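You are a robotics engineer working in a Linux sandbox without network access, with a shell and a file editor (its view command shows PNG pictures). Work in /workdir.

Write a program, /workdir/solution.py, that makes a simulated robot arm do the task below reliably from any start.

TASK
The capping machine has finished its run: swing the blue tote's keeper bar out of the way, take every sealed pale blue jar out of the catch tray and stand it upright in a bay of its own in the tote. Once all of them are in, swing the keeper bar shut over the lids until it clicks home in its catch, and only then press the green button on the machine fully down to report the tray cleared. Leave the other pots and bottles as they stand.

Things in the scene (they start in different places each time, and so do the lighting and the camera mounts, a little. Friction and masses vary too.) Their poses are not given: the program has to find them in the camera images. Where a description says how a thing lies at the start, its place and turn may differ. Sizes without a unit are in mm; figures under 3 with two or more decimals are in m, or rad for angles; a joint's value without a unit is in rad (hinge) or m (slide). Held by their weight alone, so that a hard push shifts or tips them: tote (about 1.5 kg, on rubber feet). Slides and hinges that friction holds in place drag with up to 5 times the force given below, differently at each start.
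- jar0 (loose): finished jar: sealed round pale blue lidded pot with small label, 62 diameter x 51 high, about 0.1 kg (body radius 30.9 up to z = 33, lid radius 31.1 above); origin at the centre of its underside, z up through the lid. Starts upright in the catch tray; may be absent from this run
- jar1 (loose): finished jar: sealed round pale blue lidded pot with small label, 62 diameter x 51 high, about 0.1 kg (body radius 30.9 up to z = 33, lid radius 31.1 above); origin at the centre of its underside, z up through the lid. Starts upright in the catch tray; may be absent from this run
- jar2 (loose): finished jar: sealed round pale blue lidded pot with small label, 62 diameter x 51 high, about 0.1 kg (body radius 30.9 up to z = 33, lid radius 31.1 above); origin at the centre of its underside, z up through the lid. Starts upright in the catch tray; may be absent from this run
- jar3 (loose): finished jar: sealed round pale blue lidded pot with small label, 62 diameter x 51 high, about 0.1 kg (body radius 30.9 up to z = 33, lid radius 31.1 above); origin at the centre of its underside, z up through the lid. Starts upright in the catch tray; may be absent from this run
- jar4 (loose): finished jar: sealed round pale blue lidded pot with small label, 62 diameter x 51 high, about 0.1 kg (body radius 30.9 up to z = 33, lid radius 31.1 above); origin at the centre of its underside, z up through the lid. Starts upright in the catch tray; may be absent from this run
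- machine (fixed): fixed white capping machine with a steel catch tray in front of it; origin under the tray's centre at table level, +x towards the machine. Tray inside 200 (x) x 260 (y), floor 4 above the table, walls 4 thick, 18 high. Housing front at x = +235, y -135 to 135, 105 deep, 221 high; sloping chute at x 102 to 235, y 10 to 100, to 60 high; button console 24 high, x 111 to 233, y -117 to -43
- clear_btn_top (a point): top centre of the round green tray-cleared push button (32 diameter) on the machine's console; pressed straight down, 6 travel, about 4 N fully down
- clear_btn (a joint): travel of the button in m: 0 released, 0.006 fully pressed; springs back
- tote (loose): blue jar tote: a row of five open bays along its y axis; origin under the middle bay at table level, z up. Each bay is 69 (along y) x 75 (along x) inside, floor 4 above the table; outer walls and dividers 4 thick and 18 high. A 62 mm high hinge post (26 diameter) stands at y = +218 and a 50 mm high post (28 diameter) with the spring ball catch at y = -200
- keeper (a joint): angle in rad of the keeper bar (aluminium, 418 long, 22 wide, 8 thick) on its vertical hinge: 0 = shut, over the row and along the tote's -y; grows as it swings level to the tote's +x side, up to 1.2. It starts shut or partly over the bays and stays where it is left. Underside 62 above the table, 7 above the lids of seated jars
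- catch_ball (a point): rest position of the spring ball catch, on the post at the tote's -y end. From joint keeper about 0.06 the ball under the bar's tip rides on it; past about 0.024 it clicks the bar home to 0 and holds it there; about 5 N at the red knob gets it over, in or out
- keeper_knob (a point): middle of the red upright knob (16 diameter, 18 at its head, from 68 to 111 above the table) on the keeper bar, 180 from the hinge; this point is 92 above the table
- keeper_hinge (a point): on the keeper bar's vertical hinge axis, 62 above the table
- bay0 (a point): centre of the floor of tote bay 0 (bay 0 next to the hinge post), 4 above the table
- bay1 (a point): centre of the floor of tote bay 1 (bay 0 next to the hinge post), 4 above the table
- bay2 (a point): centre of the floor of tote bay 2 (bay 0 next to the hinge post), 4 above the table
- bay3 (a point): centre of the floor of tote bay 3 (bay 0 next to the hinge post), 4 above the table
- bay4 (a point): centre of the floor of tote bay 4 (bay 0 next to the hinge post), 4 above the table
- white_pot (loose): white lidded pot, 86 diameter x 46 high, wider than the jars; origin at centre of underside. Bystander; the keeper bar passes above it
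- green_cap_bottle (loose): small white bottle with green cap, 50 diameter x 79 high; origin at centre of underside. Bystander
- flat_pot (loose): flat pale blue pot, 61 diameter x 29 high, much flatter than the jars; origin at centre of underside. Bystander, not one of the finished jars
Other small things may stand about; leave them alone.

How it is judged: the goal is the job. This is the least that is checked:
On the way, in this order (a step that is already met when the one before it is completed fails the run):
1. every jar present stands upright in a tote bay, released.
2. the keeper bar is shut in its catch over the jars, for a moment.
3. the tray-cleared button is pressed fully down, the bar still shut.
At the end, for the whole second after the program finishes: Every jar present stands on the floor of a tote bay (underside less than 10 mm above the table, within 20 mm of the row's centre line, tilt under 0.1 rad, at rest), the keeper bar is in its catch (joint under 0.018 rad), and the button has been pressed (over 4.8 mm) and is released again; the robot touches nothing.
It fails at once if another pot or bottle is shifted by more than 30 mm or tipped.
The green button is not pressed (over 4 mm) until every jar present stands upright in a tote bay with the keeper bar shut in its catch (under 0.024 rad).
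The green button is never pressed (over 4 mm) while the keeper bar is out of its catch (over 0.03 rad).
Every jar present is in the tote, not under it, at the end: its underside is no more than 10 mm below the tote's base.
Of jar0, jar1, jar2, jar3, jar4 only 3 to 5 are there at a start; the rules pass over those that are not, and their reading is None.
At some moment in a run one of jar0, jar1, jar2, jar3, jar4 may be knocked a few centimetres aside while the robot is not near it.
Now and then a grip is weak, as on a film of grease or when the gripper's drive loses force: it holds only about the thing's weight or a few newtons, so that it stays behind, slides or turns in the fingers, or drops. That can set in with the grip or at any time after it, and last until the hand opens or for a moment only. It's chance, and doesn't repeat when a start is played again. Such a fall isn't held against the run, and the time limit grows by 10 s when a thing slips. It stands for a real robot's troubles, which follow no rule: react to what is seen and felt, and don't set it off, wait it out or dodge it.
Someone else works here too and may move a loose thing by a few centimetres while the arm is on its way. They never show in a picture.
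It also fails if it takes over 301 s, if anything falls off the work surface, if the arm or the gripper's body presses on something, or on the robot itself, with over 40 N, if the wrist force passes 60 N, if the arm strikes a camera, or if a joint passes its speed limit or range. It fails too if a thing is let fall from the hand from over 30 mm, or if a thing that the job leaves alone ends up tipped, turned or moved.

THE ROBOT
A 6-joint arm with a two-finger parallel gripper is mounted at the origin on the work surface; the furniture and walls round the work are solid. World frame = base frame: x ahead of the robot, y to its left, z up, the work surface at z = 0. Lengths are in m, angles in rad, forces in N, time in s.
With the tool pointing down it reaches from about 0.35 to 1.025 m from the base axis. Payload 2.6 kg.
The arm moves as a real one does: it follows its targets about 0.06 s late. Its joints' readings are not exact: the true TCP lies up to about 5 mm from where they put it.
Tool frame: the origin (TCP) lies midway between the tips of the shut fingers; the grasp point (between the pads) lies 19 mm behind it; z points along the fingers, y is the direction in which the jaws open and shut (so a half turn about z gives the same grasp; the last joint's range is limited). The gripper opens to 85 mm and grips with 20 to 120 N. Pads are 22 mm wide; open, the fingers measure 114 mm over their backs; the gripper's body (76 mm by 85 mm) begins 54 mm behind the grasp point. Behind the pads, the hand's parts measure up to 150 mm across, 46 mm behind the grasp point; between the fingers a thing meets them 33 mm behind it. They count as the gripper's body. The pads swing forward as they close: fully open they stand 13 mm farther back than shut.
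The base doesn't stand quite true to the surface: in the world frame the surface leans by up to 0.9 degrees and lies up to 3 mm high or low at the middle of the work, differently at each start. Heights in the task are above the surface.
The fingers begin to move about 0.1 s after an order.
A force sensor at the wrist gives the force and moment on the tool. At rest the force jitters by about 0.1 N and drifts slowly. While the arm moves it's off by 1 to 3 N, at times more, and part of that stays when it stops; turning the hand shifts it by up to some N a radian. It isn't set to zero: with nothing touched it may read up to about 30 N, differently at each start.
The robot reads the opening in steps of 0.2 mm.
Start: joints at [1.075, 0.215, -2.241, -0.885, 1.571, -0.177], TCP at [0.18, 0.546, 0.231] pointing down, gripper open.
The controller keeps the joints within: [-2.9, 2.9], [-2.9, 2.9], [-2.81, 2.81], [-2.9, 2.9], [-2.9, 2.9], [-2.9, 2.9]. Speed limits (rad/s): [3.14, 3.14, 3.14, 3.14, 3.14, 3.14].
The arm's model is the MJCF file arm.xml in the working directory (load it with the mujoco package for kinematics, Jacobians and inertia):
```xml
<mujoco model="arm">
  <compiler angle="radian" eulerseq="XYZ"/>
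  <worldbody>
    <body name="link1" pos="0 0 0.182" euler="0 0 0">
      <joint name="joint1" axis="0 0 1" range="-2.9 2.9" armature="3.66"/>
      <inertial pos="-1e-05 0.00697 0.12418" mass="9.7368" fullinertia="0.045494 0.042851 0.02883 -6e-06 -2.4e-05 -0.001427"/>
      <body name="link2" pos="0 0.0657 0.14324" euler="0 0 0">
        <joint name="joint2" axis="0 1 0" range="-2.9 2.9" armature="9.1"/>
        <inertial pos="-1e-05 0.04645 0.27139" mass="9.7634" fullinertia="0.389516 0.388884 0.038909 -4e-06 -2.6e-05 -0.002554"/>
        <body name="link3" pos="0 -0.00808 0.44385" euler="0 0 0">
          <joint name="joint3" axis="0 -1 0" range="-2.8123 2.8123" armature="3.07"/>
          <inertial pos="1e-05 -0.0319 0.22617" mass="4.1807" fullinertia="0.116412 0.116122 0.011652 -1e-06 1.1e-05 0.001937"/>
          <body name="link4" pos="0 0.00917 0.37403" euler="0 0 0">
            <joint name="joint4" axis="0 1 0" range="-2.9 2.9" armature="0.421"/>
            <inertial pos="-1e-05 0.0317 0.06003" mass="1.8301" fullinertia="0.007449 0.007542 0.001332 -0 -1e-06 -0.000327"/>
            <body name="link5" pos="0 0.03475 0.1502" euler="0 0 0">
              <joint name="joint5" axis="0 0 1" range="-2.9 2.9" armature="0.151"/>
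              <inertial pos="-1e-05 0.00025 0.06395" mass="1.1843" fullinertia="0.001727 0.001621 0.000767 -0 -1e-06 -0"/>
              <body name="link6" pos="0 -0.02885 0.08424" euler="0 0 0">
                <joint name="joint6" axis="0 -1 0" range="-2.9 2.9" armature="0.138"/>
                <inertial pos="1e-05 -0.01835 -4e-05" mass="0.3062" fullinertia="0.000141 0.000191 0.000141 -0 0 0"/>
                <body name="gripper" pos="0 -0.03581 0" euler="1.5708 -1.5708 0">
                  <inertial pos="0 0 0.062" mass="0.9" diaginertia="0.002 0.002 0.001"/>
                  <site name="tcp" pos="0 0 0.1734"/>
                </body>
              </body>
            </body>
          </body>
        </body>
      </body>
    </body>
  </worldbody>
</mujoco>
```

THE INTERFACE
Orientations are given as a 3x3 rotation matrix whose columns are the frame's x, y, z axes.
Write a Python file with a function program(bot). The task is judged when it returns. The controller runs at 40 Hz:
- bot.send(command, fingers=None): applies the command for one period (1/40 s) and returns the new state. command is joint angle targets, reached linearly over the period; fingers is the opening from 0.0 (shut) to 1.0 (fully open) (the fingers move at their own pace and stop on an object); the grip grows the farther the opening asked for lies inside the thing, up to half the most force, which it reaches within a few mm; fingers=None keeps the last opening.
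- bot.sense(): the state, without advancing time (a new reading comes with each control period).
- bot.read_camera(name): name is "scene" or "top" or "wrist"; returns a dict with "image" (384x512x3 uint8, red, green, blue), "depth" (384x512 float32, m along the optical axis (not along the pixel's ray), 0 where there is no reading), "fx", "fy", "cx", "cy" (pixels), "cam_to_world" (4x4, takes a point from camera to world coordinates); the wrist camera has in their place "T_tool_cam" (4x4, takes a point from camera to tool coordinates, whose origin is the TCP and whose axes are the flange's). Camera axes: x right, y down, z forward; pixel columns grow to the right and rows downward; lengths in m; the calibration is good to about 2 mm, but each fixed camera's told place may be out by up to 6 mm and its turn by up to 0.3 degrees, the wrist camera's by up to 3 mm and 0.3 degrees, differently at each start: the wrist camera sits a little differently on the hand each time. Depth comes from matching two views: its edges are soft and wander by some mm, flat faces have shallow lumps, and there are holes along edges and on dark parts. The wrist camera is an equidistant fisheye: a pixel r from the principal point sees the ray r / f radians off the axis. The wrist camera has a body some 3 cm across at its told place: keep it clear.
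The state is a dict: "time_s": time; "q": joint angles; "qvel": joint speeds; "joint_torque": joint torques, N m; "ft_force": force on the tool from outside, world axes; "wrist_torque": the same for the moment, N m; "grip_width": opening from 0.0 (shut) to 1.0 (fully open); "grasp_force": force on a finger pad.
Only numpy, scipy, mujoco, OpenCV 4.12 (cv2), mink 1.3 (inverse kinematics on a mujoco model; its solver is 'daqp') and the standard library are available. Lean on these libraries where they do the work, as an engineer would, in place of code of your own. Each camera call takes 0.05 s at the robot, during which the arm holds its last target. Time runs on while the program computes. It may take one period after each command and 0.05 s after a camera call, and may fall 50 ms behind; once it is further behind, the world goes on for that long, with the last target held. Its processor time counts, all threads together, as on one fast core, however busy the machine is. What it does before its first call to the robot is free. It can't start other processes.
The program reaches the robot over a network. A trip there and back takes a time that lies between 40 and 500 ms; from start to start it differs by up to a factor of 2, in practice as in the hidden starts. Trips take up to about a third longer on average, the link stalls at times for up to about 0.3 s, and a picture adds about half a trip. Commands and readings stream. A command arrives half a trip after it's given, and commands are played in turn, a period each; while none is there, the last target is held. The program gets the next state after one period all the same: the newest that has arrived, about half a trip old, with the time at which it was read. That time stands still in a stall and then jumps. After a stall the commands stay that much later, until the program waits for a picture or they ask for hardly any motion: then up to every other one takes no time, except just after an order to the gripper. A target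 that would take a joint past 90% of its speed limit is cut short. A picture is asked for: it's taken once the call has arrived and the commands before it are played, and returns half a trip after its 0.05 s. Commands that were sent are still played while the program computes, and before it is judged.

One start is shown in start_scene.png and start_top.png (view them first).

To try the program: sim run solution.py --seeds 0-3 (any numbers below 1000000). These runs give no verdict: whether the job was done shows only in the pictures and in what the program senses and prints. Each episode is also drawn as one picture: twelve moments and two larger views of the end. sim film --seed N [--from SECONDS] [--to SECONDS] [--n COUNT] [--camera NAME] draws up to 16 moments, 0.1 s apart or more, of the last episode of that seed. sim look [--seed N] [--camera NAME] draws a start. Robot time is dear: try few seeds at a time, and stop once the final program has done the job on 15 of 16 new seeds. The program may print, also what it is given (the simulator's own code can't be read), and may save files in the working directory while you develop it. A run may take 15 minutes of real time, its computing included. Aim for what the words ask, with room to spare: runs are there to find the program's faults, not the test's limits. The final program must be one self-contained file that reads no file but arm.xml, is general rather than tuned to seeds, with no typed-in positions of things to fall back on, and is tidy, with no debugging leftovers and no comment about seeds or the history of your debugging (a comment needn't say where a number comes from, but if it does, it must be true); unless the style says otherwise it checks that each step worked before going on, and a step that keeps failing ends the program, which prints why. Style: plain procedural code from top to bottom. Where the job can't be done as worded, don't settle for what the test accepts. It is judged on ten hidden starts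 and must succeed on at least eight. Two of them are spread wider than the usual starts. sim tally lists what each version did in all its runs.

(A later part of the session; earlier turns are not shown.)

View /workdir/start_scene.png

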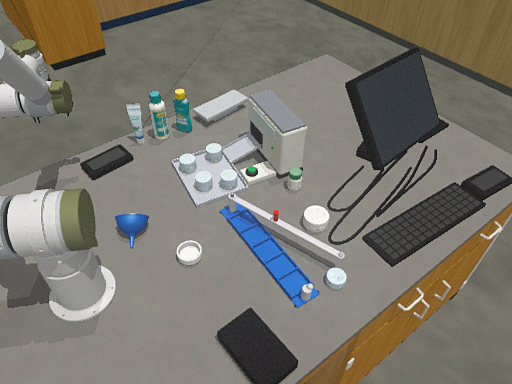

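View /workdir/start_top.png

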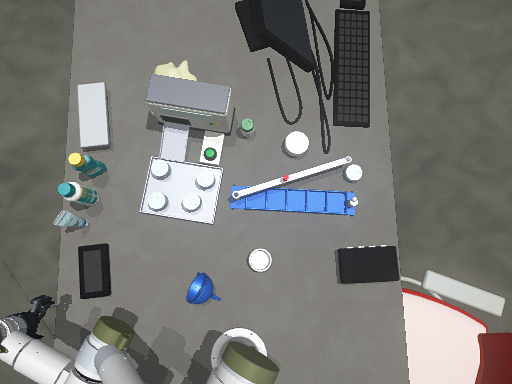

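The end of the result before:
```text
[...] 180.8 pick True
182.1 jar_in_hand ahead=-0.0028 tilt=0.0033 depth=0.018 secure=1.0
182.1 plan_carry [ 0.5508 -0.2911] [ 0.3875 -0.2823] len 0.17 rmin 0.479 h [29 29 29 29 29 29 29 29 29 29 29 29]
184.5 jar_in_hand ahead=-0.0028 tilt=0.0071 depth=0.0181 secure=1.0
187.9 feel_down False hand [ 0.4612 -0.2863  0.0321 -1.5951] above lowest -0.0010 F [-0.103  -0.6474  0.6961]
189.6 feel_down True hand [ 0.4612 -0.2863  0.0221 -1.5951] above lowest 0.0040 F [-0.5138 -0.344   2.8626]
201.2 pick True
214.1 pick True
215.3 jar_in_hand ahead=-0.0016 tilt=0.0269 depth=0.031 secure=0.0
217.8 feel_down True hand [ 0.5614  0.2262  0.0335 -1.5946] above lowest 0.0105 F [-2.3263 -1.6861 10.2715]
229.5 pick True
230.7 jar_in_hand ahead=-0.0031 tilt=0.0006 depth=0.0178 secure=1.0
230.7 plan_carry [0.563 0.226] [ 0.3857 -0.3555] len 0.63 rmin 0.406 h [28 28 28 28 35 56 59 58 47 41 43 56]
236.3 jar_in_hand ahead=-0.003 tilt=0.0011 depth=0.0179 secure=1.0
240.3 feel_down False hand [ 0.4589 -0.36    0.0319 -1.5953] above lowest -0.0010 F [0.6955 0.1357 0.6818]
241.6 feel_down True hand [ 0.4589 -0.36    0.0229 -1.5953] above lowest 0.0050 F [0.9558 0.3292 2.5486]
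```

```bash
cd /workdir; python dev/lg.py 342900 83.5 84.5 1;python dev/lg.py 342900 201.2 202.5 5
```

```text
83.51 [ 0.4635 -0.2138  0.0325 -1.5942] z 0.0339 [-3.  -3.9  2.4] w 64.1 g 63.1
83.53 [ 0.4635 -0.2138  0.0323 -1.5942] z 0.0341 [-3.  -4.2  2.6] w 64.1 g 63.1
83.56 [ 0.4635 -0.2138  0.0323 -1.5942] z 0.0344 [-2.9 -4.2  3.6] w 64.1 g 63.1
83.58 [ 0.4635 -0.2138  0.0323 -1.5942] z 0.0343 [-2.5 -3.6  4.5] w 64.1 g 63.1
83.61 [ 0.4635 -0.2138  0.0323 -1.5942] z 0.0336 [-1.9 -3.7  3.9] w 64.1 g 63.1
83.76 [ 0.4635 -0.2138  0.0323 -1.5942] z 0.0324 [-2.6 -4.   3.5] w 64.1 g 63.1
83.78 [ 0.4635 -0.2138  0.0323 -1.5942] z 0.0322 [-2.9 -4.2  3.3] w 64.1 g 63.1
83.81 [ 0.4635 -0.2138  0.0323 -1.5942] z 0.0319 [-3.2 -3.9  2.6] w 64.1 g 63.1
83.83 [ 0.4635 -0.2138  0.0321 -1.5942] z 0.0319 [-3.  -3.9  2.6] w 64.1 g 63.1
83.86 [ 0.4635 -0.2138  0.0319 -1.5942] z 0.0321 [-2.6 -4.1  3. ] w 64.1 g 63.1
83.88 [ 0.4635 -0.2138  0.0315 -1.5942] z 0.0323 [-2.3 -4.   3.3] w 64.1 g 63.1
83.91 [ 0.4635 -0.2138  0.031  -1.5942] z 0.0322 [-2.5 -4.1  2.9] w 64.1 g 63.1
83.93 [ 0.4635 -0.2138  0.0305 -1.5942] z 0.0322 [-2.9 -3.9  2.9] w 64.1 g 63.1
83.96 [ 0.4635 -0.2138  0.0299 -1.5942] z 0.0321 [-3.  -3.8  2.8] w 64.1 g 63.1
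83.98 [ 0.4635 -0.2138  0.0292 -1.5942] z 0.0320 [-2.9 -3.9  3.1] w 64.1 g 63.1
84.01 [ 0.4635 -0.2138  0.0285 -1.5942] z 0.0317 [-3.  -3.9  3.5] w 64.1 g 63.1
84.03 [ 0.4635 -0.2138  0.0278 -1.5942] z 0.0311 [-3.4 -4.   4.7] w 64.1 g 63.5
84.06 [ 0.4635 -0.2138  0.0272 -1.5942] z 0.0308 [-6.  -3.2 10.9] w 64.1 g 64.1
84.08 [ 0.4637 -0.214   0.029  -1.5942] z 0.0307 [-6.3 -2.8 13.3] w 64.1 g 64.4
84.11 [ 0.4639 -0.2143  0.0308 -1.5942] z 0.0305 [-7.7 -2.6 18.7] w 64.1 g 65.1
84.13 [ 0.4639 -0.2143  0.0308 -1.5942] z 0.0304 [-9.2 -2.3 24.5] w 64.1 g 65.8
84.16 [ 0.4639 -0.2143  0.0308 -1.5942] z 0.0302 [-10.3  -2.1  31. ] w 64.1 g 66.5
84.18 [ 0.4639 -0.2143  0.0308 -1.5942] z 0.0302 [-7.3 -2.8 20. ] w 64.1 g 65.0
84.21 [ 0.4639 -0.2143  0.0308 -1.5942] z 0.0305 [-4.  -3.5 10.9] w 64.1 g 63.9
84.23 [ 0.4639 -0.2143  0.0308 -1.5942] z 0.0307 [-3.4 -3.4  7.2] w 64.1 g 63.5
84.26 [ 0.4639 -0.2143  0.0308 -1.5942] z 0.0308 [-3.4 -3.1  8.5] w 64.1 g 63.6
84.28 [ 0.4639 -0.2143  0.0308 -1.5942] z 0.0308 [-3.6 -2.7 10.8] w 64.1 g 64.0
84.31 [ 0.4639 -0.2143  0.0308 -1.5942] z 0.0307 [-3.4 -2.8 11.6] w 64.1 g 63.9
84.33 [ 0.4639 -0.2143  0.0308 -1.5942] z 0.0307 [-2.9 -3.2 10.2] w 64.1 g 63.7
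84.36 [ 0.4639 -0.2143  0.0308 -1.5942] z 0.0308 [-3.  -3.4 10.1] w 64.1 g 63.7
84.38 [ 0.4639 -0.2143  0.0308 -1.5942] z 0.0307 [-3.1 -3.  10.6] w 64.1 g 63.8
84.41 [ 0.4639 -0.2143  0.0308 -1.5942] z 0.0307 [-3.2 -3.  10.3] w 64.1 g 63.8
84.43 [ 0.4639 -0.2143  0.0308 -1.5942] z 0.0307 [-3.1 -2.9 10.5] w 64.1 g 63.8
84.46 [ 0.4639 -0.2143  0.0308 -1.5942] z 0.0307 [-3.1 -3.  10.4] w 64.1 g 63.8
84.48 [ 0.4639 -0.2143  0.0308 -1.5942] z 0.0307 [-3.2 -3.2 10.6] w 64.1 g 63.8
201.20 [ 0.5569  0.2265  0.022  -1.5942] z 0.0225 [-3.7 -4.2  8. ] w 60.3 g 66.1
201.32 [ 0.5569  0.2265  0.0259 -1.5942] z 0.0221 [-2.4 -3.7  3.4] w 61.7 g 6.0
201.45 [ 0.5569  0.2265  0.0386 -1.5942] z 0.0222 [-2.5 -3.7  4. ] w 61.7 g 4.2
201.57 [ 0.5569  0.2265  0.0467 -1.5942] z 0.0249 [-3.7 -4.2  1.7] w 61.7 g 4.0
201.70 [ 0.5569  0.2265  0.047  -1.5942] z 0.0436 [-3.3 -3.9  4.6] w 61.5 g 2.1
201.82 [ 0.5569  0.2265  0.047  -1.5942] z 0.0498 [-2.6 -3.8  4.7] w 52.2 g 0.0
201.95 [ 0.5569  0.2265  0.047  -1.5942] z 0.0497 [-1.5 -3.7  8.9] w 51.9 g 2.4
202.07 [ 0.5569  0.2265  0.047  -1.5942] z 0.0497 [-1.7 -3.9 10. ] w 51.9 g 3.1
202.20 [ 0.5569  0.2265  0.047  -1.5942] z 0.0497 [-1.4 -3.7  9.4] w 51.9 g 2.7
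202.32 [ 0.5569  0.2265  0.047  -1.5942] z 0.0497 [-1.4 -3.7  9.2] w 51.9 g 2.6
```

```bash
cd /workdir; PYTHONPATH=dev python - <<'E' &&
from ed import edit
edit(("tilt = np.arctan(abs(plane[0]))","tilt = np.arctan(distance(plane[:2], 0))"),
("secure=share > 0.8 and tilt < 0.09","secure=share > 0.8 and tilt < 0.06"),
("rim - 0.003, unloaded","rim - 0.005, unloaded"),
("speed=0.015, force_limit=6","speed=0.01, force_limit=6"),
("rig.hand[2] + 0.025, speed","rig.hand[2] + 0.027, speed"))
E
python - <<'E'
import pickle,glob
from solution import *
V=sum([pickle.load(open(g,'rb')) for g in sorted(glob.glob('dev/r_342900_v*'))],[])
for t,p,T,h in V[2:]:
    if .04<h[2]<.08:
        v=make_view(p,T,True);v.tool=T@np.linalg.inv(p['T_tool_cam']);j=jar_in_hand(v);print(round(t,1),j and (round(j.tilt,3),bool(j.secure)),end='; ')
E
awk 'length>100' solution.py; sed -n '1,50p;285,2000p' solution.py
```

```text
59.1 (np.float64(0.006), True); 63.2 (np.float64(0.007), True); 78.5 (np.float64(0.3), False); 80.4 (np.float64(0.302), False); 85.5 (np.float64(0.303), False); 87.3 (np.float64(0.302), False); 102.7 (np.float64(0.275), False); 104.7 (np.float64(0.274), False); 123.5 (np.float64(0.005), True); 124.9 (np.float64(0.006), True); 142.5 (np.float64(0.011), True); 146.7 (np.float64(0.012), True); 162.1 (np.float64(0.241), False); 164.2 (np.float64(0.241), False); 182.1 (np.float64(0.006), True); 184.5 (np.float64(0.008), True); 202.5 (np.float64(0.004), False); 215.3 (np.float64(0.026), False); 230.7 (np.float64(0.011), True); 236.3 (np.float64(0.01), True); """Clear the capping machine's catch tray into the tote, latch the keeper, press the button.

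Positions are in the table frame (the base frame, levelled on the work surface), in metres.
A hand pose is (x, y, height, yaw) with the fingers pointing down; a thing's pose is (x, y, yaw).
The top camera gives the rough layout, the wrist camera everything that has to be exact.
"""
from types import SimpleNamespace

import cv2
import mink
import mujoco
import numpy as np
from scipy import ndimage
from scipy.interpolate import make_interp_spline
from scipy.optimize import least_squares
from scipy.spatial.transform import Rotation

PERIOD = 0.025
FULL_OPENING = 0.085
WRIST_TURN_RATE = 1.1
UPRIGHT_REACH = 0.408
TRAVEL_HEIGHT = 0.14
SURVEY_HEIGHT = 0.22

JAR_RADIUS = 0.031
JAR_HEIGHT = 0.051
JAR_OPENING = 0.077
JAR_SQUEEZE = 0.052
GRIP_DEPTH = 0.035                      # of the TCP below the lid's top
FLOOR = 0.004                           # of both tray and tote
WALL_TOP = 0.018

BAYS = np.array([[0.0, 0.146 - 0.073 * i] for i in range(5)])
HINGE = np.array([0.0, 0.218])
CATCH_POST = np.array([0.0, -0.200])
KNOB_ARM = 0.180
KNOB_RADIUS = 0.009
KNOB_OPENING = 0.055
KNOB_GRIP_HEIGHT = 0.087
BEAR_DOWN = 18.0                        # N on the knob while the bar crosses the catch
KEEPER_OPEN = 0.87
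CLEAR_OF_CATCH = 0.065
KEEPER_HOME = 0.012

# Centre lines of the walls: the x of those along y, and the y of those along x.
TOTE_WALLS = (np.array([-0.0395, 0.0395]), np.linspace(-0.1825, 0.1825, 6))

CELL = 0.002
MAP_ORIGIN = np.array([0.1, -0.7])
MAP_SHAPE = (500, 700)
        middle = cells[distance(cells[:, :2], xy) < 0.022] - np.append(xy, 0)
        plane, share = fit_plane(middle, (0.03, 0.002))
        flat, tilt = share > 0.85, np.arctan(distance(plane[:2], 0))
        on_top = (distance(view.xy, xy) < 0.025) & (abs(view.height - plane[2]) < 0.02)
        if view.pale[on_top].sum() > 0.7 * on_top.sum() and size < 0.034 and plane[2] < 0.077:
            jars.append(SimpleNamespace(xy=xy, top=plane[2], slope=plane[:2], tilt=tilt, flat=flat))
    return jars


def bay_of(jar, tote):
    """The bay on whose floor the jar stands upright, or None."""
    offsets = distance(to_table(tote, BAYS), jar.xy)
    seated = jar.flat and jar.tilt < 0.08 and jar.top < FLOOR + JAR_HEIGHT + 0.007
    return int(offsets.argmin()) if seated and offsets.min() < 0.015 else None


def jar_in_hand(view):
    """How the jar sits in the hand: its underside's offset and depth from the TCP, and its tilt."""
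    points = view.points[view.pale & view.smooth]
    points = (points - view.tool[:3, 3]) @ view.tool[:3, :3] * [1, -1, -1]
    points = points[np.all(np.abs(points - [0, 0, 0.03]) < [0.05, 0.022, 0.025], axis=1)]
    middle = points[distance(points[:, :2], 0) < 0.02]
    if len(middle) < 200:
        return None
    plane, share = fit_plane(middle, (0.02, 0.003, 0.0015))
    lid = points[abs(points[:, :2] @ plane[:2] + plane[2] - points[:, 2]) < 0.003]
    ahead = np.percentile(lid[:, 0] - np.sqrt(JAR_RADIUS ** 2 - lid[:, 1] ** 2), 99)
    top = plane[2] + plane[0] * ahead
    tilt = np.arctan(distance(plane[:2], 0))
    return SimpleNamespace(ahead=ahead + JAR_HEIGHT * np.sin(np.arctan(plane[0])), tilt=tilt,
                           depth=JAR_HEIGHT * np.cos(tilt) + JAR_RADIUS * np.sin(tilt) - top,
                           secure=share > 0.8 and tilt < 0.06 and top > GRIP_DEPTH - 0.01)


# ---------------------------------------------------------------- free space

def obstacle_map(rig):
    """The height map without specks, and with the tote's posts, which look too thin, drawn in."""
    heights = cv2.medianBlur(rig.heights, 3)
    for post, height in ((HINGE, 0.074), (CATCH_POST, 0.058)):
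        under = distance(MAP_XY, to_table(rig.tote, post)) < 0.015
        heights[under] = np.maximum(heights[under], height)
    return heights


def hand_clearance(obstacles, hand, opening):
    """Least sideways gap between the hand's parts and the obstacle points they reach down to."""
    local = to_local(hand[[0, 1, 3]], obstacles[:, :2])
    parts = [(0.005, 0.0, [0.011, opening / 2 + 0.015]),        # fingers
             (0.045, 0.0, [0.020, 0.075]),                      # knuckles
             (0.068, 0.0, [0.040, 0.045]),                      # body
             (0.115, 0.06, [0.035, 0.045])]                     # camera
    gap = 1.0
    for rise, ahead, half_size in parts:
        beside = np.abs(local[obstacles[:, 2] > hand[2] + rise] - [ahead, 0]) - half_size
        gaps = distance(np.maximum(beside, 0), 0) + np.minimum(beside.max(axis=1), 0)
        gap = gaps.min(initial=gap)
    return gap


def choose_yaw(rig, xy, height, opening, preferred):
    """The yaw nearest the preferred one that leaves room round a jar at xy, and that room."""
    heights = obstacle_map(rig)
    reach = distance(MAP_XY, xy)
    near = (reach > JAR_RADIUS + 0.007) & (reach < 0.13) & (heights > height)
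    obstacles = np.column_stack([MAP_XY[near], heights[near]])
    yaws = wrap(preferred + np.radians(np.arange(0, 360, 5)))
    yaws = yaws[abs(yaws - np.arctan2(xy[1], xy[0])) < 2.5]
    room = np.array([hand_clearance(obstacles, np.r_[xy, height, yaw], opening) for yaw in yaws])
    best = np.argmax(np.minimum(room, 0.016) - 0.002 * abs(yaws - preferred))
    return yaws[best], room[best]


def highest_within(heights, radius):
    size = int(2 * radius / CELL) | 1
    disc = cv2.getStructuringElement(cv2.MORPH_ELLIPSE, (size, size))
    return cv2.dilate(heights, disc)


def plan_carry(rig, goal):
    """A short curve to the goal that keeps the jar low, as (x, y, height of the underside)."""
    obstacles = obstacle_map(rig)
    ground = np.max([highest_within(obstacles, JAR_RADIUS + 0.013),     # under the jar,
                     highest_within(obstacles, 0.058) - 0.027,          # the fingertips
                     highest_within(obstacles, 0.09) - 0.06],           # and the knuckles
                    axis=0, initial=WALL_TOP)
    start = rig.hand[:2]
    s = np.linspace(0, 1, 120)[:, None]
    across = heading(np.arctan2(*(goal - start)[::-1]) + np.pi / 2)
    bends = np.linspace(-0.2, 0.2, 27)
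    routes = np.array([start + s * (goal - start) + 3 * s * (1 - s) * (a + s * (b - a)) * across
                       for a in bends for b in bends])
    cells = np.moveaxis((routes - MAP_ORIGIN) / CELL, -1, 0)
    under = ndimage.map_coordinates(ground, cells, order=0, mode="nearest")
    under[distance(routes, start) < 0.022] = WALL_TOP       # backing off a neighbour is free
    length = distance(routes[:, 1:], routes[:, :-1]).sum(axis=1)
    lean = hand_lean(routes)
    best = np.argmin(length + 4 * under.max(axis=1) + 8 * under.mean(axis=1)
                     + 30 * lean.max(axis=1) ** 2)
    heights = under[best] + 0.011 + JAR_RADIUS * lean[best]
    ramp = int(len(s) * 0.04 / max(length[best], 0.04))
    heights = ndimage.uniform_filter1d(ndimage.maximum_filter1d(heights, 3 * ramp), 2 * ramp)
    return np.column_stack([routes[best], heights]), length[best]


def nearest_bare_spot(rig):
    obstacles = obstacle_map(rig)
    bare = ((highest_within(obstacles, JAR_RADIUS + 0.018) < 0.011) & (obstacles > -0.01)
            & (highest_within(obstacles, 0.075) < 0.028) & (hand_lean(MAP_XY) == 0))
    return MAP_XY[bare][distance(MAP_XY[bare], rig.hand[:2]).argmin()]


# ---------------------------------------------------------------- moving and looking

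def hand_is_empty(rig):
    return rig.state["grip_width"] * FULL_OPENING < JAR_SQUEEZE + 0.002


def command(rig, hand):
    """Send one period's joint targets for a hand pose."""
    c, s = heading(hand[3])
    frame = np.array([[c, s, 0, hand[0]], [s, -c, 0, hand[1]], [0, 0, -1, hand[2]], [0, 0, 0, 1]])
    tangent = np.append(heading(np.arctan2(hand[1], hand[0]) + np.pi / 2), 0)
    frame[:3, :3] = Rotation.from_rotvec(hand_lean(hand[:2]) * tangent).as_matrix() @ frame[:3, :3]
    TCP_TASK.set_target(mink.SE3.from_matrix(rig.table @ frame))
    ARM.update(rig.q)
    for _ in range(30):
        if np.abs(TCP_TASK.compute_error(ARM)).max() < 2e-5:
            break
        ARM.integrate_inplace(mink.solve_ik(ARM, [TCP_TASK], 1.0, "daqp", damping=1e-6), 1.0)
    else:
        raise RuntimeError(f"the hand cannot reach {hand.round(3)}")
    rig.q, rig.hand = ARM.q.copy(), hand
    rig.state = rig.bot.send(rig.q, rig.opening / FULL_OPENING)
    if rig.opening == JAR_SQUEEZE and not hand_is_empty(rig):
        rig.last_held = hand[:2]


def hold(rig, seconds):
    for _ in range(round(seconds / PERIOD)):
        command(rig, rig.hand)


def set_opening(rig, opening, seconds=0.5):
    rig.opening = opening
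    hold(rig, seconds)


def follow(rig, path, seconds, force_limit):
    """Run smoothly along path(0..1). If the force changes too much, back off and return False."""
    unloaded = rig.state["ft_force"]
    for t in np.linspace(0, 1, int(seconds / PERIOD) + 2)[1:]:
        command(rig, path(t ** 3 * (10 - 15 * t + 6 * t ** 2)))
        if distance(rig.state["ft_force"], unloaded) > force_limit:
            felt_at = np.append(tool_frame(rig, rig.state["q"])[:3, 3], rig.hand[3])
            steps = int(distance(felt_at, rig.hand) / 0.006) + 3
            for hand in np.linspace(rig.hand, felt_at, steps)[1:]:
                command(rig, hand)
            hold(rig, 0.4)
            return False
    return True


def move(rig, xy=None, height=None, yaw=None, speed=0.25, force_limit=np.inf):
    """Straight move of the hand; what is not given stays as it is."""
    start, goal = rig.hand, rig.hand.copy()
    for part, value in ((slice(2), xy), (2, height), (3, yaw)):
        if value is not None:
            goal[part] = value
    length = distance(goal[:3], start[:3])
    swing = np.arctan2(goal[1], goal[0]) - np.arctan2(start[1], start[0])
    seconds = max(length / speed, 2.2 * np.sqrt(length),
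                  abs(goal[3] - start[3] - swing) / WRIST_TURN_RATE)
    return follow(rig, lambda s: start + s * (goal - start), seconds, force_limit)


def travel(rig, xy, height, yaw):
    """Move the empty hand over everything on the table."""
    if rig.hand[2] < TRAVEL_HEIGHT:
        move(rig, height=TRAVEL_HEIGHT)
    if not (move(rig, xy, max(height, TRAVEL_HEIGHT), wrap(yaw), force_limit=25)
            and move(rig, height=height, force_limit=15)):
        raise RuntimeError("the hand ran into something on its way")


def settle(rig, patience=0.8):
    """Wait for the arm to come to rest on its target."""
    hold(rig, 0.2)
    for _ in range(round(patience / PERIOD)):
        miss = distance(tool_frame(rig, rig.state["q"])[:3, 3], rig.hand[:3])
        if miss < 0.0007 and np.abs(rig.state["qvel"]).max() < 0.02:
            return
        hold(rig, PERIOD)


def feel(rig):
    """The force once every command has been played, which asking for a picture waits for."""
    hold(rig, 0.075)
    rig.bot.read_camera("wrist")
    hold(rig, PERIOD)
    return rig.state["ft_force"]


def feel_down(rig, lowest, unloaded, force, step=0.001):
    """Step down until something pushes back with `force`; False if `lowest` comes first."""
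    while feel(rig)[2] - unloaded[2] < force:
        if rig.hand[2] <= lowest:
            return False
        move(rig, height=rig.hand[2] - step)
    return True


def look(rig, patience=0.5):
    """Take a wrist view at rest, and enter all but the hand itself in the height map."""
    settle(rig, patience)
    picture = rig.bot.read_camera("wrist")
    rig.state = rig.bot.sense()
    mount = np.array(picture["T_tool_cam"])
    mount[:2, 3] += rig.mount_shift
    tool = tool_frame(rig, rig.state["q"])
    view = make_view(picture, tool @ mount, fisheye=True)
    view.tool = tool
    reach = distance(view.xy, tool[:2, 3])
    own = (reach < 0.1) & (view.height > tool[2, 3] - 0.005)
    scene = ~own & (reach < 0.4)
    loose, sure = height_map(view.points[scene]), height_map(view.points[scene & view.smooth])
    rig.heights = np.where(loose > -1, np.minimum(rig.heights, loose), rig.heights)
    rig.heights = np.where(sure > -1, sure, rig.heights)
    return view


def top_view(rig):
    picture = rig.bot.read_camera("top")
    rough = make_view(picture, picture["cam_to_world"], fisheye=False)
    plane, _ = fit_plane(rough.points[abs(rough.height) < 0.04][::10], (0.02, 0.01, 0.006))
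    return make_view(picture, np.linalg.inv(plane_frame(plane)) @ picture["cam_to_world"], False)


def survey_tray(rig):
    travel(rig, to_table(rig.machine, [-0.06, 0]), 0.17, rig.machine[2])
    return look(rig)


def survey_tote(rig):
    """Look at the whole tote and find its pose afresh, as it may have been moved."""
    for _ in range(4):
        travel(rig, rig.tote[:2], SURVEY_HEIGHT, rig.tote[2])
        view = look(rig)
        rough = find_tote(view)
        tote = fit_tote(view, rig.tote if rough is None else rough)
        if tote is not None:
            rig.tote = tote
            if distance(tote[:2], rig.hand[:2]) < 0.015:
                return view
    raise RuntimeError("the tote is not in sight")


def level_table_frame(rig):
    """Fit the table frame to the bare surface round the tray and the tote."""
    views = [survey_tray(rig)]
    travel(rig, rig.tote[:2], TRAVEL_HEIGHT, rig.tote[2] + np.pi / 2)
    views.append(look(rig))
    points = np.vstack([view.points[~view.blue & (distance(view.xy, view.tool[:2, 3]) < 0.3)]
                        for view in views])
    points = points[(abs(points[:, 2]) < 0.025) & ~within(rig.machine, points[:, :2], 0.16)]
    plane, _ = fit_plane(points[::10], (0.012, 0.005, 0.003))
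    for share in np.linspace(0, 1, 16):
        rig.table = plane_frame(share * plane)
        command(rig, rig.hand)


def calibrate_wrist_camera(rig):
    """Seen with the hand half a turn apart, the tote seems to shift by twice the mount's error.

    A third view shows whether the tote has stood still meanwhile.
    """
    for _ in range(3):
        centre, yaw = rig.tote[:2], rig.tote[2] + np.pi / 2
        seen = []
        for facing in (yaw, yaw - np.pi):
            travel(rig, centre, TRAVEL_HEIGHT, facing)
            seen.append(fit_tote(look(rig), rig.tote))
        survey_tote(rig)
        if seen[0] is not None and seen[1] is not None:
            error = (seen[0] - seen[1])[:2] / 2 @ turn(yaw)
            foreseen = (seen[0] + seen[1])[:2] / 2 + turn(rig.hand[3]) @ error
< truncated lines 337-353 >
...gle)
    rig.opening = KNOB_OPENING
    travel(rig, hand[:2], TRAVEL_HEIGHT, hand[3])
    knob = find_knob(look(rig), rig.tote)
    if knob is None or distance(knob, hand[:2]) > 0.007:
        return None
    arm = to_local(rig.tote, knob) - HINGE
    angle = np.arctan2(arm[0], -arm[1])
    hand = hand_at_knob(rig.tote, angle)
    bar = within(hand[[0, 1, 3]], MAP_XY, [0.2, 0.025], centre=[0.06, 0])
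    rig.heights[bar] = 0
    return angle if move(rig, hand[:2], hand[2], hand[3], speed=0.06, force_limit=10) else None


def lead_knob(rig, start, goal):
    """Lead the knob round between loose jaws, which cannot wrench the tote about."""
    play = 0.004
    end = goal + np.sign(goal - start) * play / KNOB_ARM
    set_opening(rig, 2 * (KNOB_RADIUS + play))
    return all(follow(rig, lambda s: hand_at_knob(rig.tote, a + s * (b - a)),
                      0.3 + abs(b - a) / 0.33, force_limit=10)
               for a, b in ((start, end), (end, goal)))


def cross_catch(rig, angle, direction):
    """Force the bar over the ball: -1 into the catch, +1 out of it.

    That takes about the force that would slide or rock the tote, so the hand grips the knob and
    bears down on it, and yields along the bar, while the camera watches the angle. It goes on
    one step past the first view that shows the bar across.
    """
    settle(rig)
    unloaded = feel(rig)
    set_opening(rig, 0.0, 0.7)
    arm, height, across = KNOB_ARM, KNOB_GRIP_HEIGHT, False
    for step in range(32):
        view = look(rig, patience=0)
        tote = fit_tote(view, rig.tote)
        seen = keeper_angle(view, rig.tote if tote is None else tote)
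        force = rig.state["ft_force"] - unloaded
        outward, sideways = force[:2] @ turn(rig.hand[3])
        if across or abs(sideways) > 22 or not -0.06 < angle < 0.16:
            break
        across = seen < KEEPER_HOME if direction < 0 else seen > CLEAR_OF_CATCH
        arm += np.clip(outward / 15000, -0.0005, 0.0005)
        height -= np.clip((BEAR_DOWN - force[2]) / 15000, -0.001, 0.001)
        height = max(height, KNOB_GRIP_HEIGHT - 0.014)
        if force[2] > 0.6 * BEAR_DOWN or step > 7:
            angle += direction * 0.009
        hand = hand_at_knob(rig.tote, angle, arm, height)
        move(rig, hand[:2], hand[2], hand[3])
    set_opening(rig, KNOB_OPENING)
    hand = hand_at_knob(rig.tote, seen)
    move(rig, hand[:2], hand[2], hand[3])
    return seen


def free_swing(view, tote, angle):
    """How far the bar can open before it comes near a pot or bottle tall enough to be struck."""
    tall = height_map(view.points[view.smooth & (view.height > 0.058) & (view.height < 0.16)]) > 0
    stout = ndimage.binary_opening(tall, np.ones((13, 13)))
    arm = to_local(tote, MAP_XY[stout]) - HINGE
    reach, bearing = distance(arm, 0), np.arctan2(arm[:, 0], -arm[:, 1])
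    ahead = (reach < 0.44) & (reach * (bearing - angle) > 0.04) & (reach > 0.04)
    return (bearing[ahead] - 0.03 / reach[ahead]).min(initial=KEEPER_OPEN)


def open_keeper(rig):
    for _ in range(5):
        view = survey_tote(rig)
        angle = keeper_angle(view, rig.tote)
        goal = free_swing(view, rig.tote, angle)
        if angle > goal - 0.06:
            print(f"keeper open at {angle:.2f} rad")
            return
        angle = reach_for_knob(rig, angle)
        if angle is not None and angle < CLEAR_OF_CATCH:
            angle = cross_catch(rig, angle, +1)
        if angle is not None and angle >= CLEAR_OF_CATCH:
            lead_knob(rig, angle, goal)
        set_opening(rig, KNOB_OPENING)
    raise RuntimeError("the keeper bar will not open")


def lids_in_place(view, tote, bays):
    """Whether each of the bays shows a seated lid, which the bar may partly hide."""
    lids = view.xy[view.pale & view.smooth & (abs(view.height - FLOOR - JAR_HEIGHT) < 0.007)]
    return all(np.sum(distance(lids, to_table(tote, BAYS[bay])) < 0.03) > 150 for bay in bays)


def shut_keeper(rig, bays):
    """Click the bar home over the filled bays; False if a jar is out of place or in the way."""
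    for _ in range(5):
        view = survey_tote(rig)
        angle = keeper_angle(view, rig.tote)
        if not lids_in_place(view, rig.tote, bays):
            return False
        if angle < KEEPER_HOME:
            print(f"keeper shut at {angle:.3f} rad")
            return True
        angle = reach_for_knob(rig, angle)
        if angle is None:
            continue
        if angle > CLEAR_OF_CATCH and not lead_knob(rig, angle, CLEAR_OF_CATCH):
            set_opening(rig, KNOB_OPENING)
            return False
        cross_catch(rig, min(angle, CLEAR_OF_CATCH), -1)
    raise RuntimeError("the keeper bar will not click into its catch")


# ---------------------------------------------------------------- the jars

def take_stock(rig, expected):
    """The filled bays, the loose jars and whether the tray is bare; looks about for lost jars."""
    near_tote = find_jars(survey_tote(rig), rig.machine)
    view = survey_tray(rig)
    near_tray = find_jars(view, rig.machine)
    raised = view.smooth & (view.height > 0.035) & (view.height < 0.12)
    tray_bare = np.sum(within(rig.machine, view.xy[raised], [0.08, 0.11])) < 200

    jars = [jar for jar in near_tote if within(rig.tote, jar.xy, [0.04, 0.18])]
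    jars += [jar for jar in near_tray if within(rig.machine, jar.xy, [0.1, 0.13])]
    add_strays(rig, jars, near_tote + near_tray, expected)
    for yaw in (0.0, -np.pi / 2):
        if len(jars) < expected:
            travel(rig, rig.last_held, SURVEY_HEIGHT, yaw)
            add_strays(rig, jars, find_jars(look(rig), rig.machine), expected)

    bays = [bay_of(jar, rig.tote) for jar in jars]
    loose = [jar for jar, bay in zip(jars, bays) if bay is None]
    return set(bays) - {None}, loose, tray_bare


def add_strays(rig, jars, candidates, expected):
    """Make up the count with jars that stand where nothing stood at the start."""
    for jar in sorted(candidates, key=lambda jar: distance(jar.xy, rig.last_held)):
        was_bare = abs(np.median(rig.first_heights[distance(MAP_XY, jar.xy) < 0.02])) < 0.025
        is_new = all(distance(jar.xy, other.xy) > 0.04 for other in jars)
        if len(jars) < expected and was_bare and is_new:
            jars.append(jar)


def plan_grip(rig, jar):
    """Hand pose and opening for gripping a jar, and the room that leaves."""
    xy, height = jar.xy + 0.015 * jar.slope, max(jar.top - GRIP_DEPTH, WALL_TOP)
    opening = JAR_OPENING if jar.tilt < 0.1 else FULL_OPENING
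    yaw, room = choose_yaw(rig, jar.xy, height, opening, wrap(rig.tote[2] - np.pi / 2))
    return SimpleNamespace(xy=xy, height=height, yaw=yaw, opening=opening, room=room)


def check_hand(rig):
    """Look at the held jar; gives the view too. The jar is None if the hand is empty."""
    view = look(rig)
    if hand_is_empty(rig):
        return None, view
    unseen = SimpleNamespace(depth=JAR_HEIGHT - 0.005, secure=False)
    return jar_in_hand(view) or unseen, view


def let_go(rig):
    set_opening(rig, JAR_OPENING)
    move(rig, height=TRAVEL_HEIGHT, speed=0.13)


def pick(rig, jar):
    """Close the hand on a jar, after a last look from just above it."""
    grip = plan_grip(rig, jar)
    rig.opening = FULL_OPENING
    for _ in range(3):
        travel(rig, grip.xy, TRAVEL_HEIGHT, grip.yaw)
        move(rig, height=jar.top + 0.04, force_limit=12)
        found = find_jars(look(rig), rig.machine)
        jar = min(found, key=lambda other: distance(other.xy, grip.xy), default=None)
        if jar is None or distance(jar.xy, grip.xy) > 0.055:
            return False
        grip = plan_grip(rig, jar)
        if distance(grip.xy, rig.hand[:2]) < 0.012:
            break
    rig.opening = grip.opening
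    move(rig, grip.xy, jar.top + 0.012, grip.yaw)
    settle(rig)
    if not move(rig, height=grip.height, speed=0.04, force_limit=7):
        return False
    set_opening(rig, JAR_SQUEEZE, 0.6)
    if hand_is_empty(rig):
        let_go(rig)
        return False
    rig.heights[distance(MAP_XY, jar.xy) < JAR_RADIUS + 0.009] = FLOOR
    return True


def set_down(rig, held):
    """Lower the jar until it is felt to stand, and let go."""
    if held is not None:
        unloaded = feel(rig)
        move(rig, height=min(FLOOR + 0.006 + held.depth, rig.hand[2]), speed=0.02, force_limit=5)
        feel_down(rig, max(held.depth - 0.008, 0.008), unloaded, 2.5, step=0.0015)
    let_go(rig)


def carry(rig, goal, yaw, held):
    route, length = plan_carry(rig, goal)
    poses = np.column_stack([route + [0, 0, held.depth], np.linspace(rig.hand[3], yaw, len(route))])
    move(rig, height=poses[0, 2])
    seconds = max(0.6 + length / 0.15, abs(yaw - rig.hand[3]) / WRIST_TURN_RATE)
    follow(rig, make_interp_spline(np.linspace(0, 1, len(poses)), poses, k=1), seconds, 12)


def put_aside(rig, held):
    """Stand the jar on the nearest bare spot, to be gripped afresh."""
    carry(rig, nearest_bare_spot(rig), rig.hand[3], held)
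    set_down(rig, check_hand(rig)[0])


def lower_into_bay(rig, held):
    """Feel the jar past the rim of the bay and down on to its floor."""
    rim, floor = WALL_TOP + held.depth, FLOOR + held.depth
    move(rig, height=rim + 0.004)
    settle(rig)
    unloaded = feel(rig)
    if feel_down(rig, rim - 0.005, unloaded, 4.0, step=0.002):
        return False
    if not move(rig, height=floor + 0.003, speed=0.01, force_limit=6):
        return False
    feel_down(rig, floor - 0.004, unloaded, 2.0)
    return True


def stow(rig, jar, bay):
    """Lift the gripped jar, carry it to the tote and stand it in the bay."""
    move(rig, height=rig.hand[2] + 0.027, speed=0.06)
    held, _ = check_hand(rig)
    if held is not None and not held.secure and jar.tilt < 0.08:
        print("the jar has shifted in the fingers: putting it back")
        set_down(rig, held)
        return
    for _ in range(4):
        if held is None or not held.secure:
            break
        target = to_table(rig.tote, BAYS[bay])
        yaw, _ = choose_yaw(rig, target, FLOOR + held.depth, JAR_OPENING,
                            wrap(rig.tote[2] - np.pi / 2))
        beside = to_table(rig.tote, BAYS[bay] - [0.075, 0])
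        carry(rig, beside, yaw, held)
        held, view = check_hand(rig)
        if held is None or not held.secure:
            break
        tote = fit_tote(view, rig.tote)
        if (tote is None or distance(to_table(tote, BAYS[bay]), target) > 0.006
                or distance(rig.hand[:2], beside) > 0.005):
            survey_tote(rig)
        else:
            xy = to_table(tote, BAYS[bay]) - held.ahead * heading(yaw)
            if move(rig, xy, speed=0.07, force_limit=8) and lower_into_bay(rig, held):
                let_go(rig)
                return
            print(f"the jar met something on its way into bay {bay}")
            move(rig, height=WALL_TOP + 0.012 + held.depth)
        held, _ = check_hand(rig)
    if held is None:
        print("the jar has slipped out of the hand")
        let_go(rig)
    else:
        print("the jar cannot go in as it is held: setting it aside")
        put_aside(rig, held)


def stow_all_jars(rig, total):
    """Stow jars until all that were ever seen, at least `total`, are in; gives the filled bays."""
    failures, stowed = 0, -1
    while failures < 6:
        filled, loose, tray_bare = take_stock(rig, total)
        total = min(max(total, len(filled) + max(len(loose), not tray_bare)), len(BAYS))
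        failures = 0 if len(filled) > stowed else failures + 1
        stowed = max(stowed, len(filled))
        print(f"{rig.state['time_s']:.0f} s: {len(filled)} of {total} jars in the tote")
        if filled and len(filled) == total:
            return filled
        standing = [jar for jar in loose if jar.flat and jar.tilt < 0.7]
        if not standing:
            if failures >= 2:
                raise RuntimeError("a jar lies on its side" if loose else "a jar cannot be found")
            continue
        order = (0, 1, 2, 3, 4) if total == len(BAYS) else (1, 2, 3, 4, 0)
        bay = next(bay for bay in order if bay not in filled)
        way_in = to_table(rig.tote, [-0.08, 0.1])
        jar = min(standing, key=lambda jar: distance(jar.xy, way_in)
                  - 50 * min(plan_grip(rig, jar).room, 0.005))
        if pick(rig, jar):
            stow(rig, jar, bay)
    raise RuntimeError(f"{total - stowed} of {total} jars will not go into the tote")


# ---------------------------------------------------------------- the button

def press_button(rig):
    """Press with the shut fingertips until the button is felt to bottom out."""
    rig.opening = 0.0
    yaw = wrap(rig.machine[2] - np.pi / 2)
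    for _ in range(3):
        travel(rig, rig.button[:2] - 0.04 * heading(yaw) - 0.02 * heading(rig.machine[2]),
               TRAVEL_HEIGHT, yaw)
        button = find_button(look(rig), rig.machine)
        if button is None:
            continue
        move(rig, button[:2], button[2] + 0.04, force_limit=10)
        if not move(rig, height=button[2] + 0.004, speed=0.04, force_limit=8):
            continue
        settle(rig)
        unloaded = feel(rig)
        feel_down(rig, button[2] - 0.009, unloaded, 1.0)
        touched_at = rig.hand[2]
        bottomed = feel_down(rig, button[2] - 0.017, unloaded, 9.0, step=0.0007)
        sunk = min(touched_at, button[2] + 0.002) - rig.hand[2]
        hold(rig, 0.2)
        move(rig, height=TRAVEL_HEIGHT)
        if bottomed and sunk > 0.004:
            print(f"button pressed to its stop, {1000 * sunk:.1f} mm down")
            return
    raise RuntimeError("the button could not be pressed")


# ---------------------------------------------------------------- the job

def program(bot):
    state = bot.sense()
    rig = SimpleNamespace(bot=bot, state=state, q=np.array(state["q"]), opening=FULL_OPENING,
                          table=np.eye(4), mount_shift=np.zeros(2))
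    tool = tool_frame(rig, rig.q)
    rig.hand = np.append(tool[:3, 3], np.arctan2(tool[1, 0], tool[0, 0]))
    try:
        view = top_view(rig)
        rig.machine = find_machine(view)
        rig.button = find_button(view, rig.machine)
        rig.tote = find_tote(view)
        if rig.tote is None:
            raise RuntimeError("the tote is not in sight")
        rig.first_heights = height_map(view.points[view.smooth])
        rig.heights = rig.first_heights.copy()
        rig.last_held = rig.machine[:2]

        level_table_frame(rig)
        calibrate_wrist_camera(rig)
        bays = set()
        for _ in range(3):
            open_keeper(rig)
            bays = stow_all_jars(rig, len(bays))
            if shut_keeper(rig, bays):
                break
        else:
            raise RuntimeError("the keeper bar will not shut over the jars")
        press_button(rig)
        settle(rig)
        print("tray cleared and reported")
    except RuntimeError as reason:
        print(f"stopped: {reason}")
```

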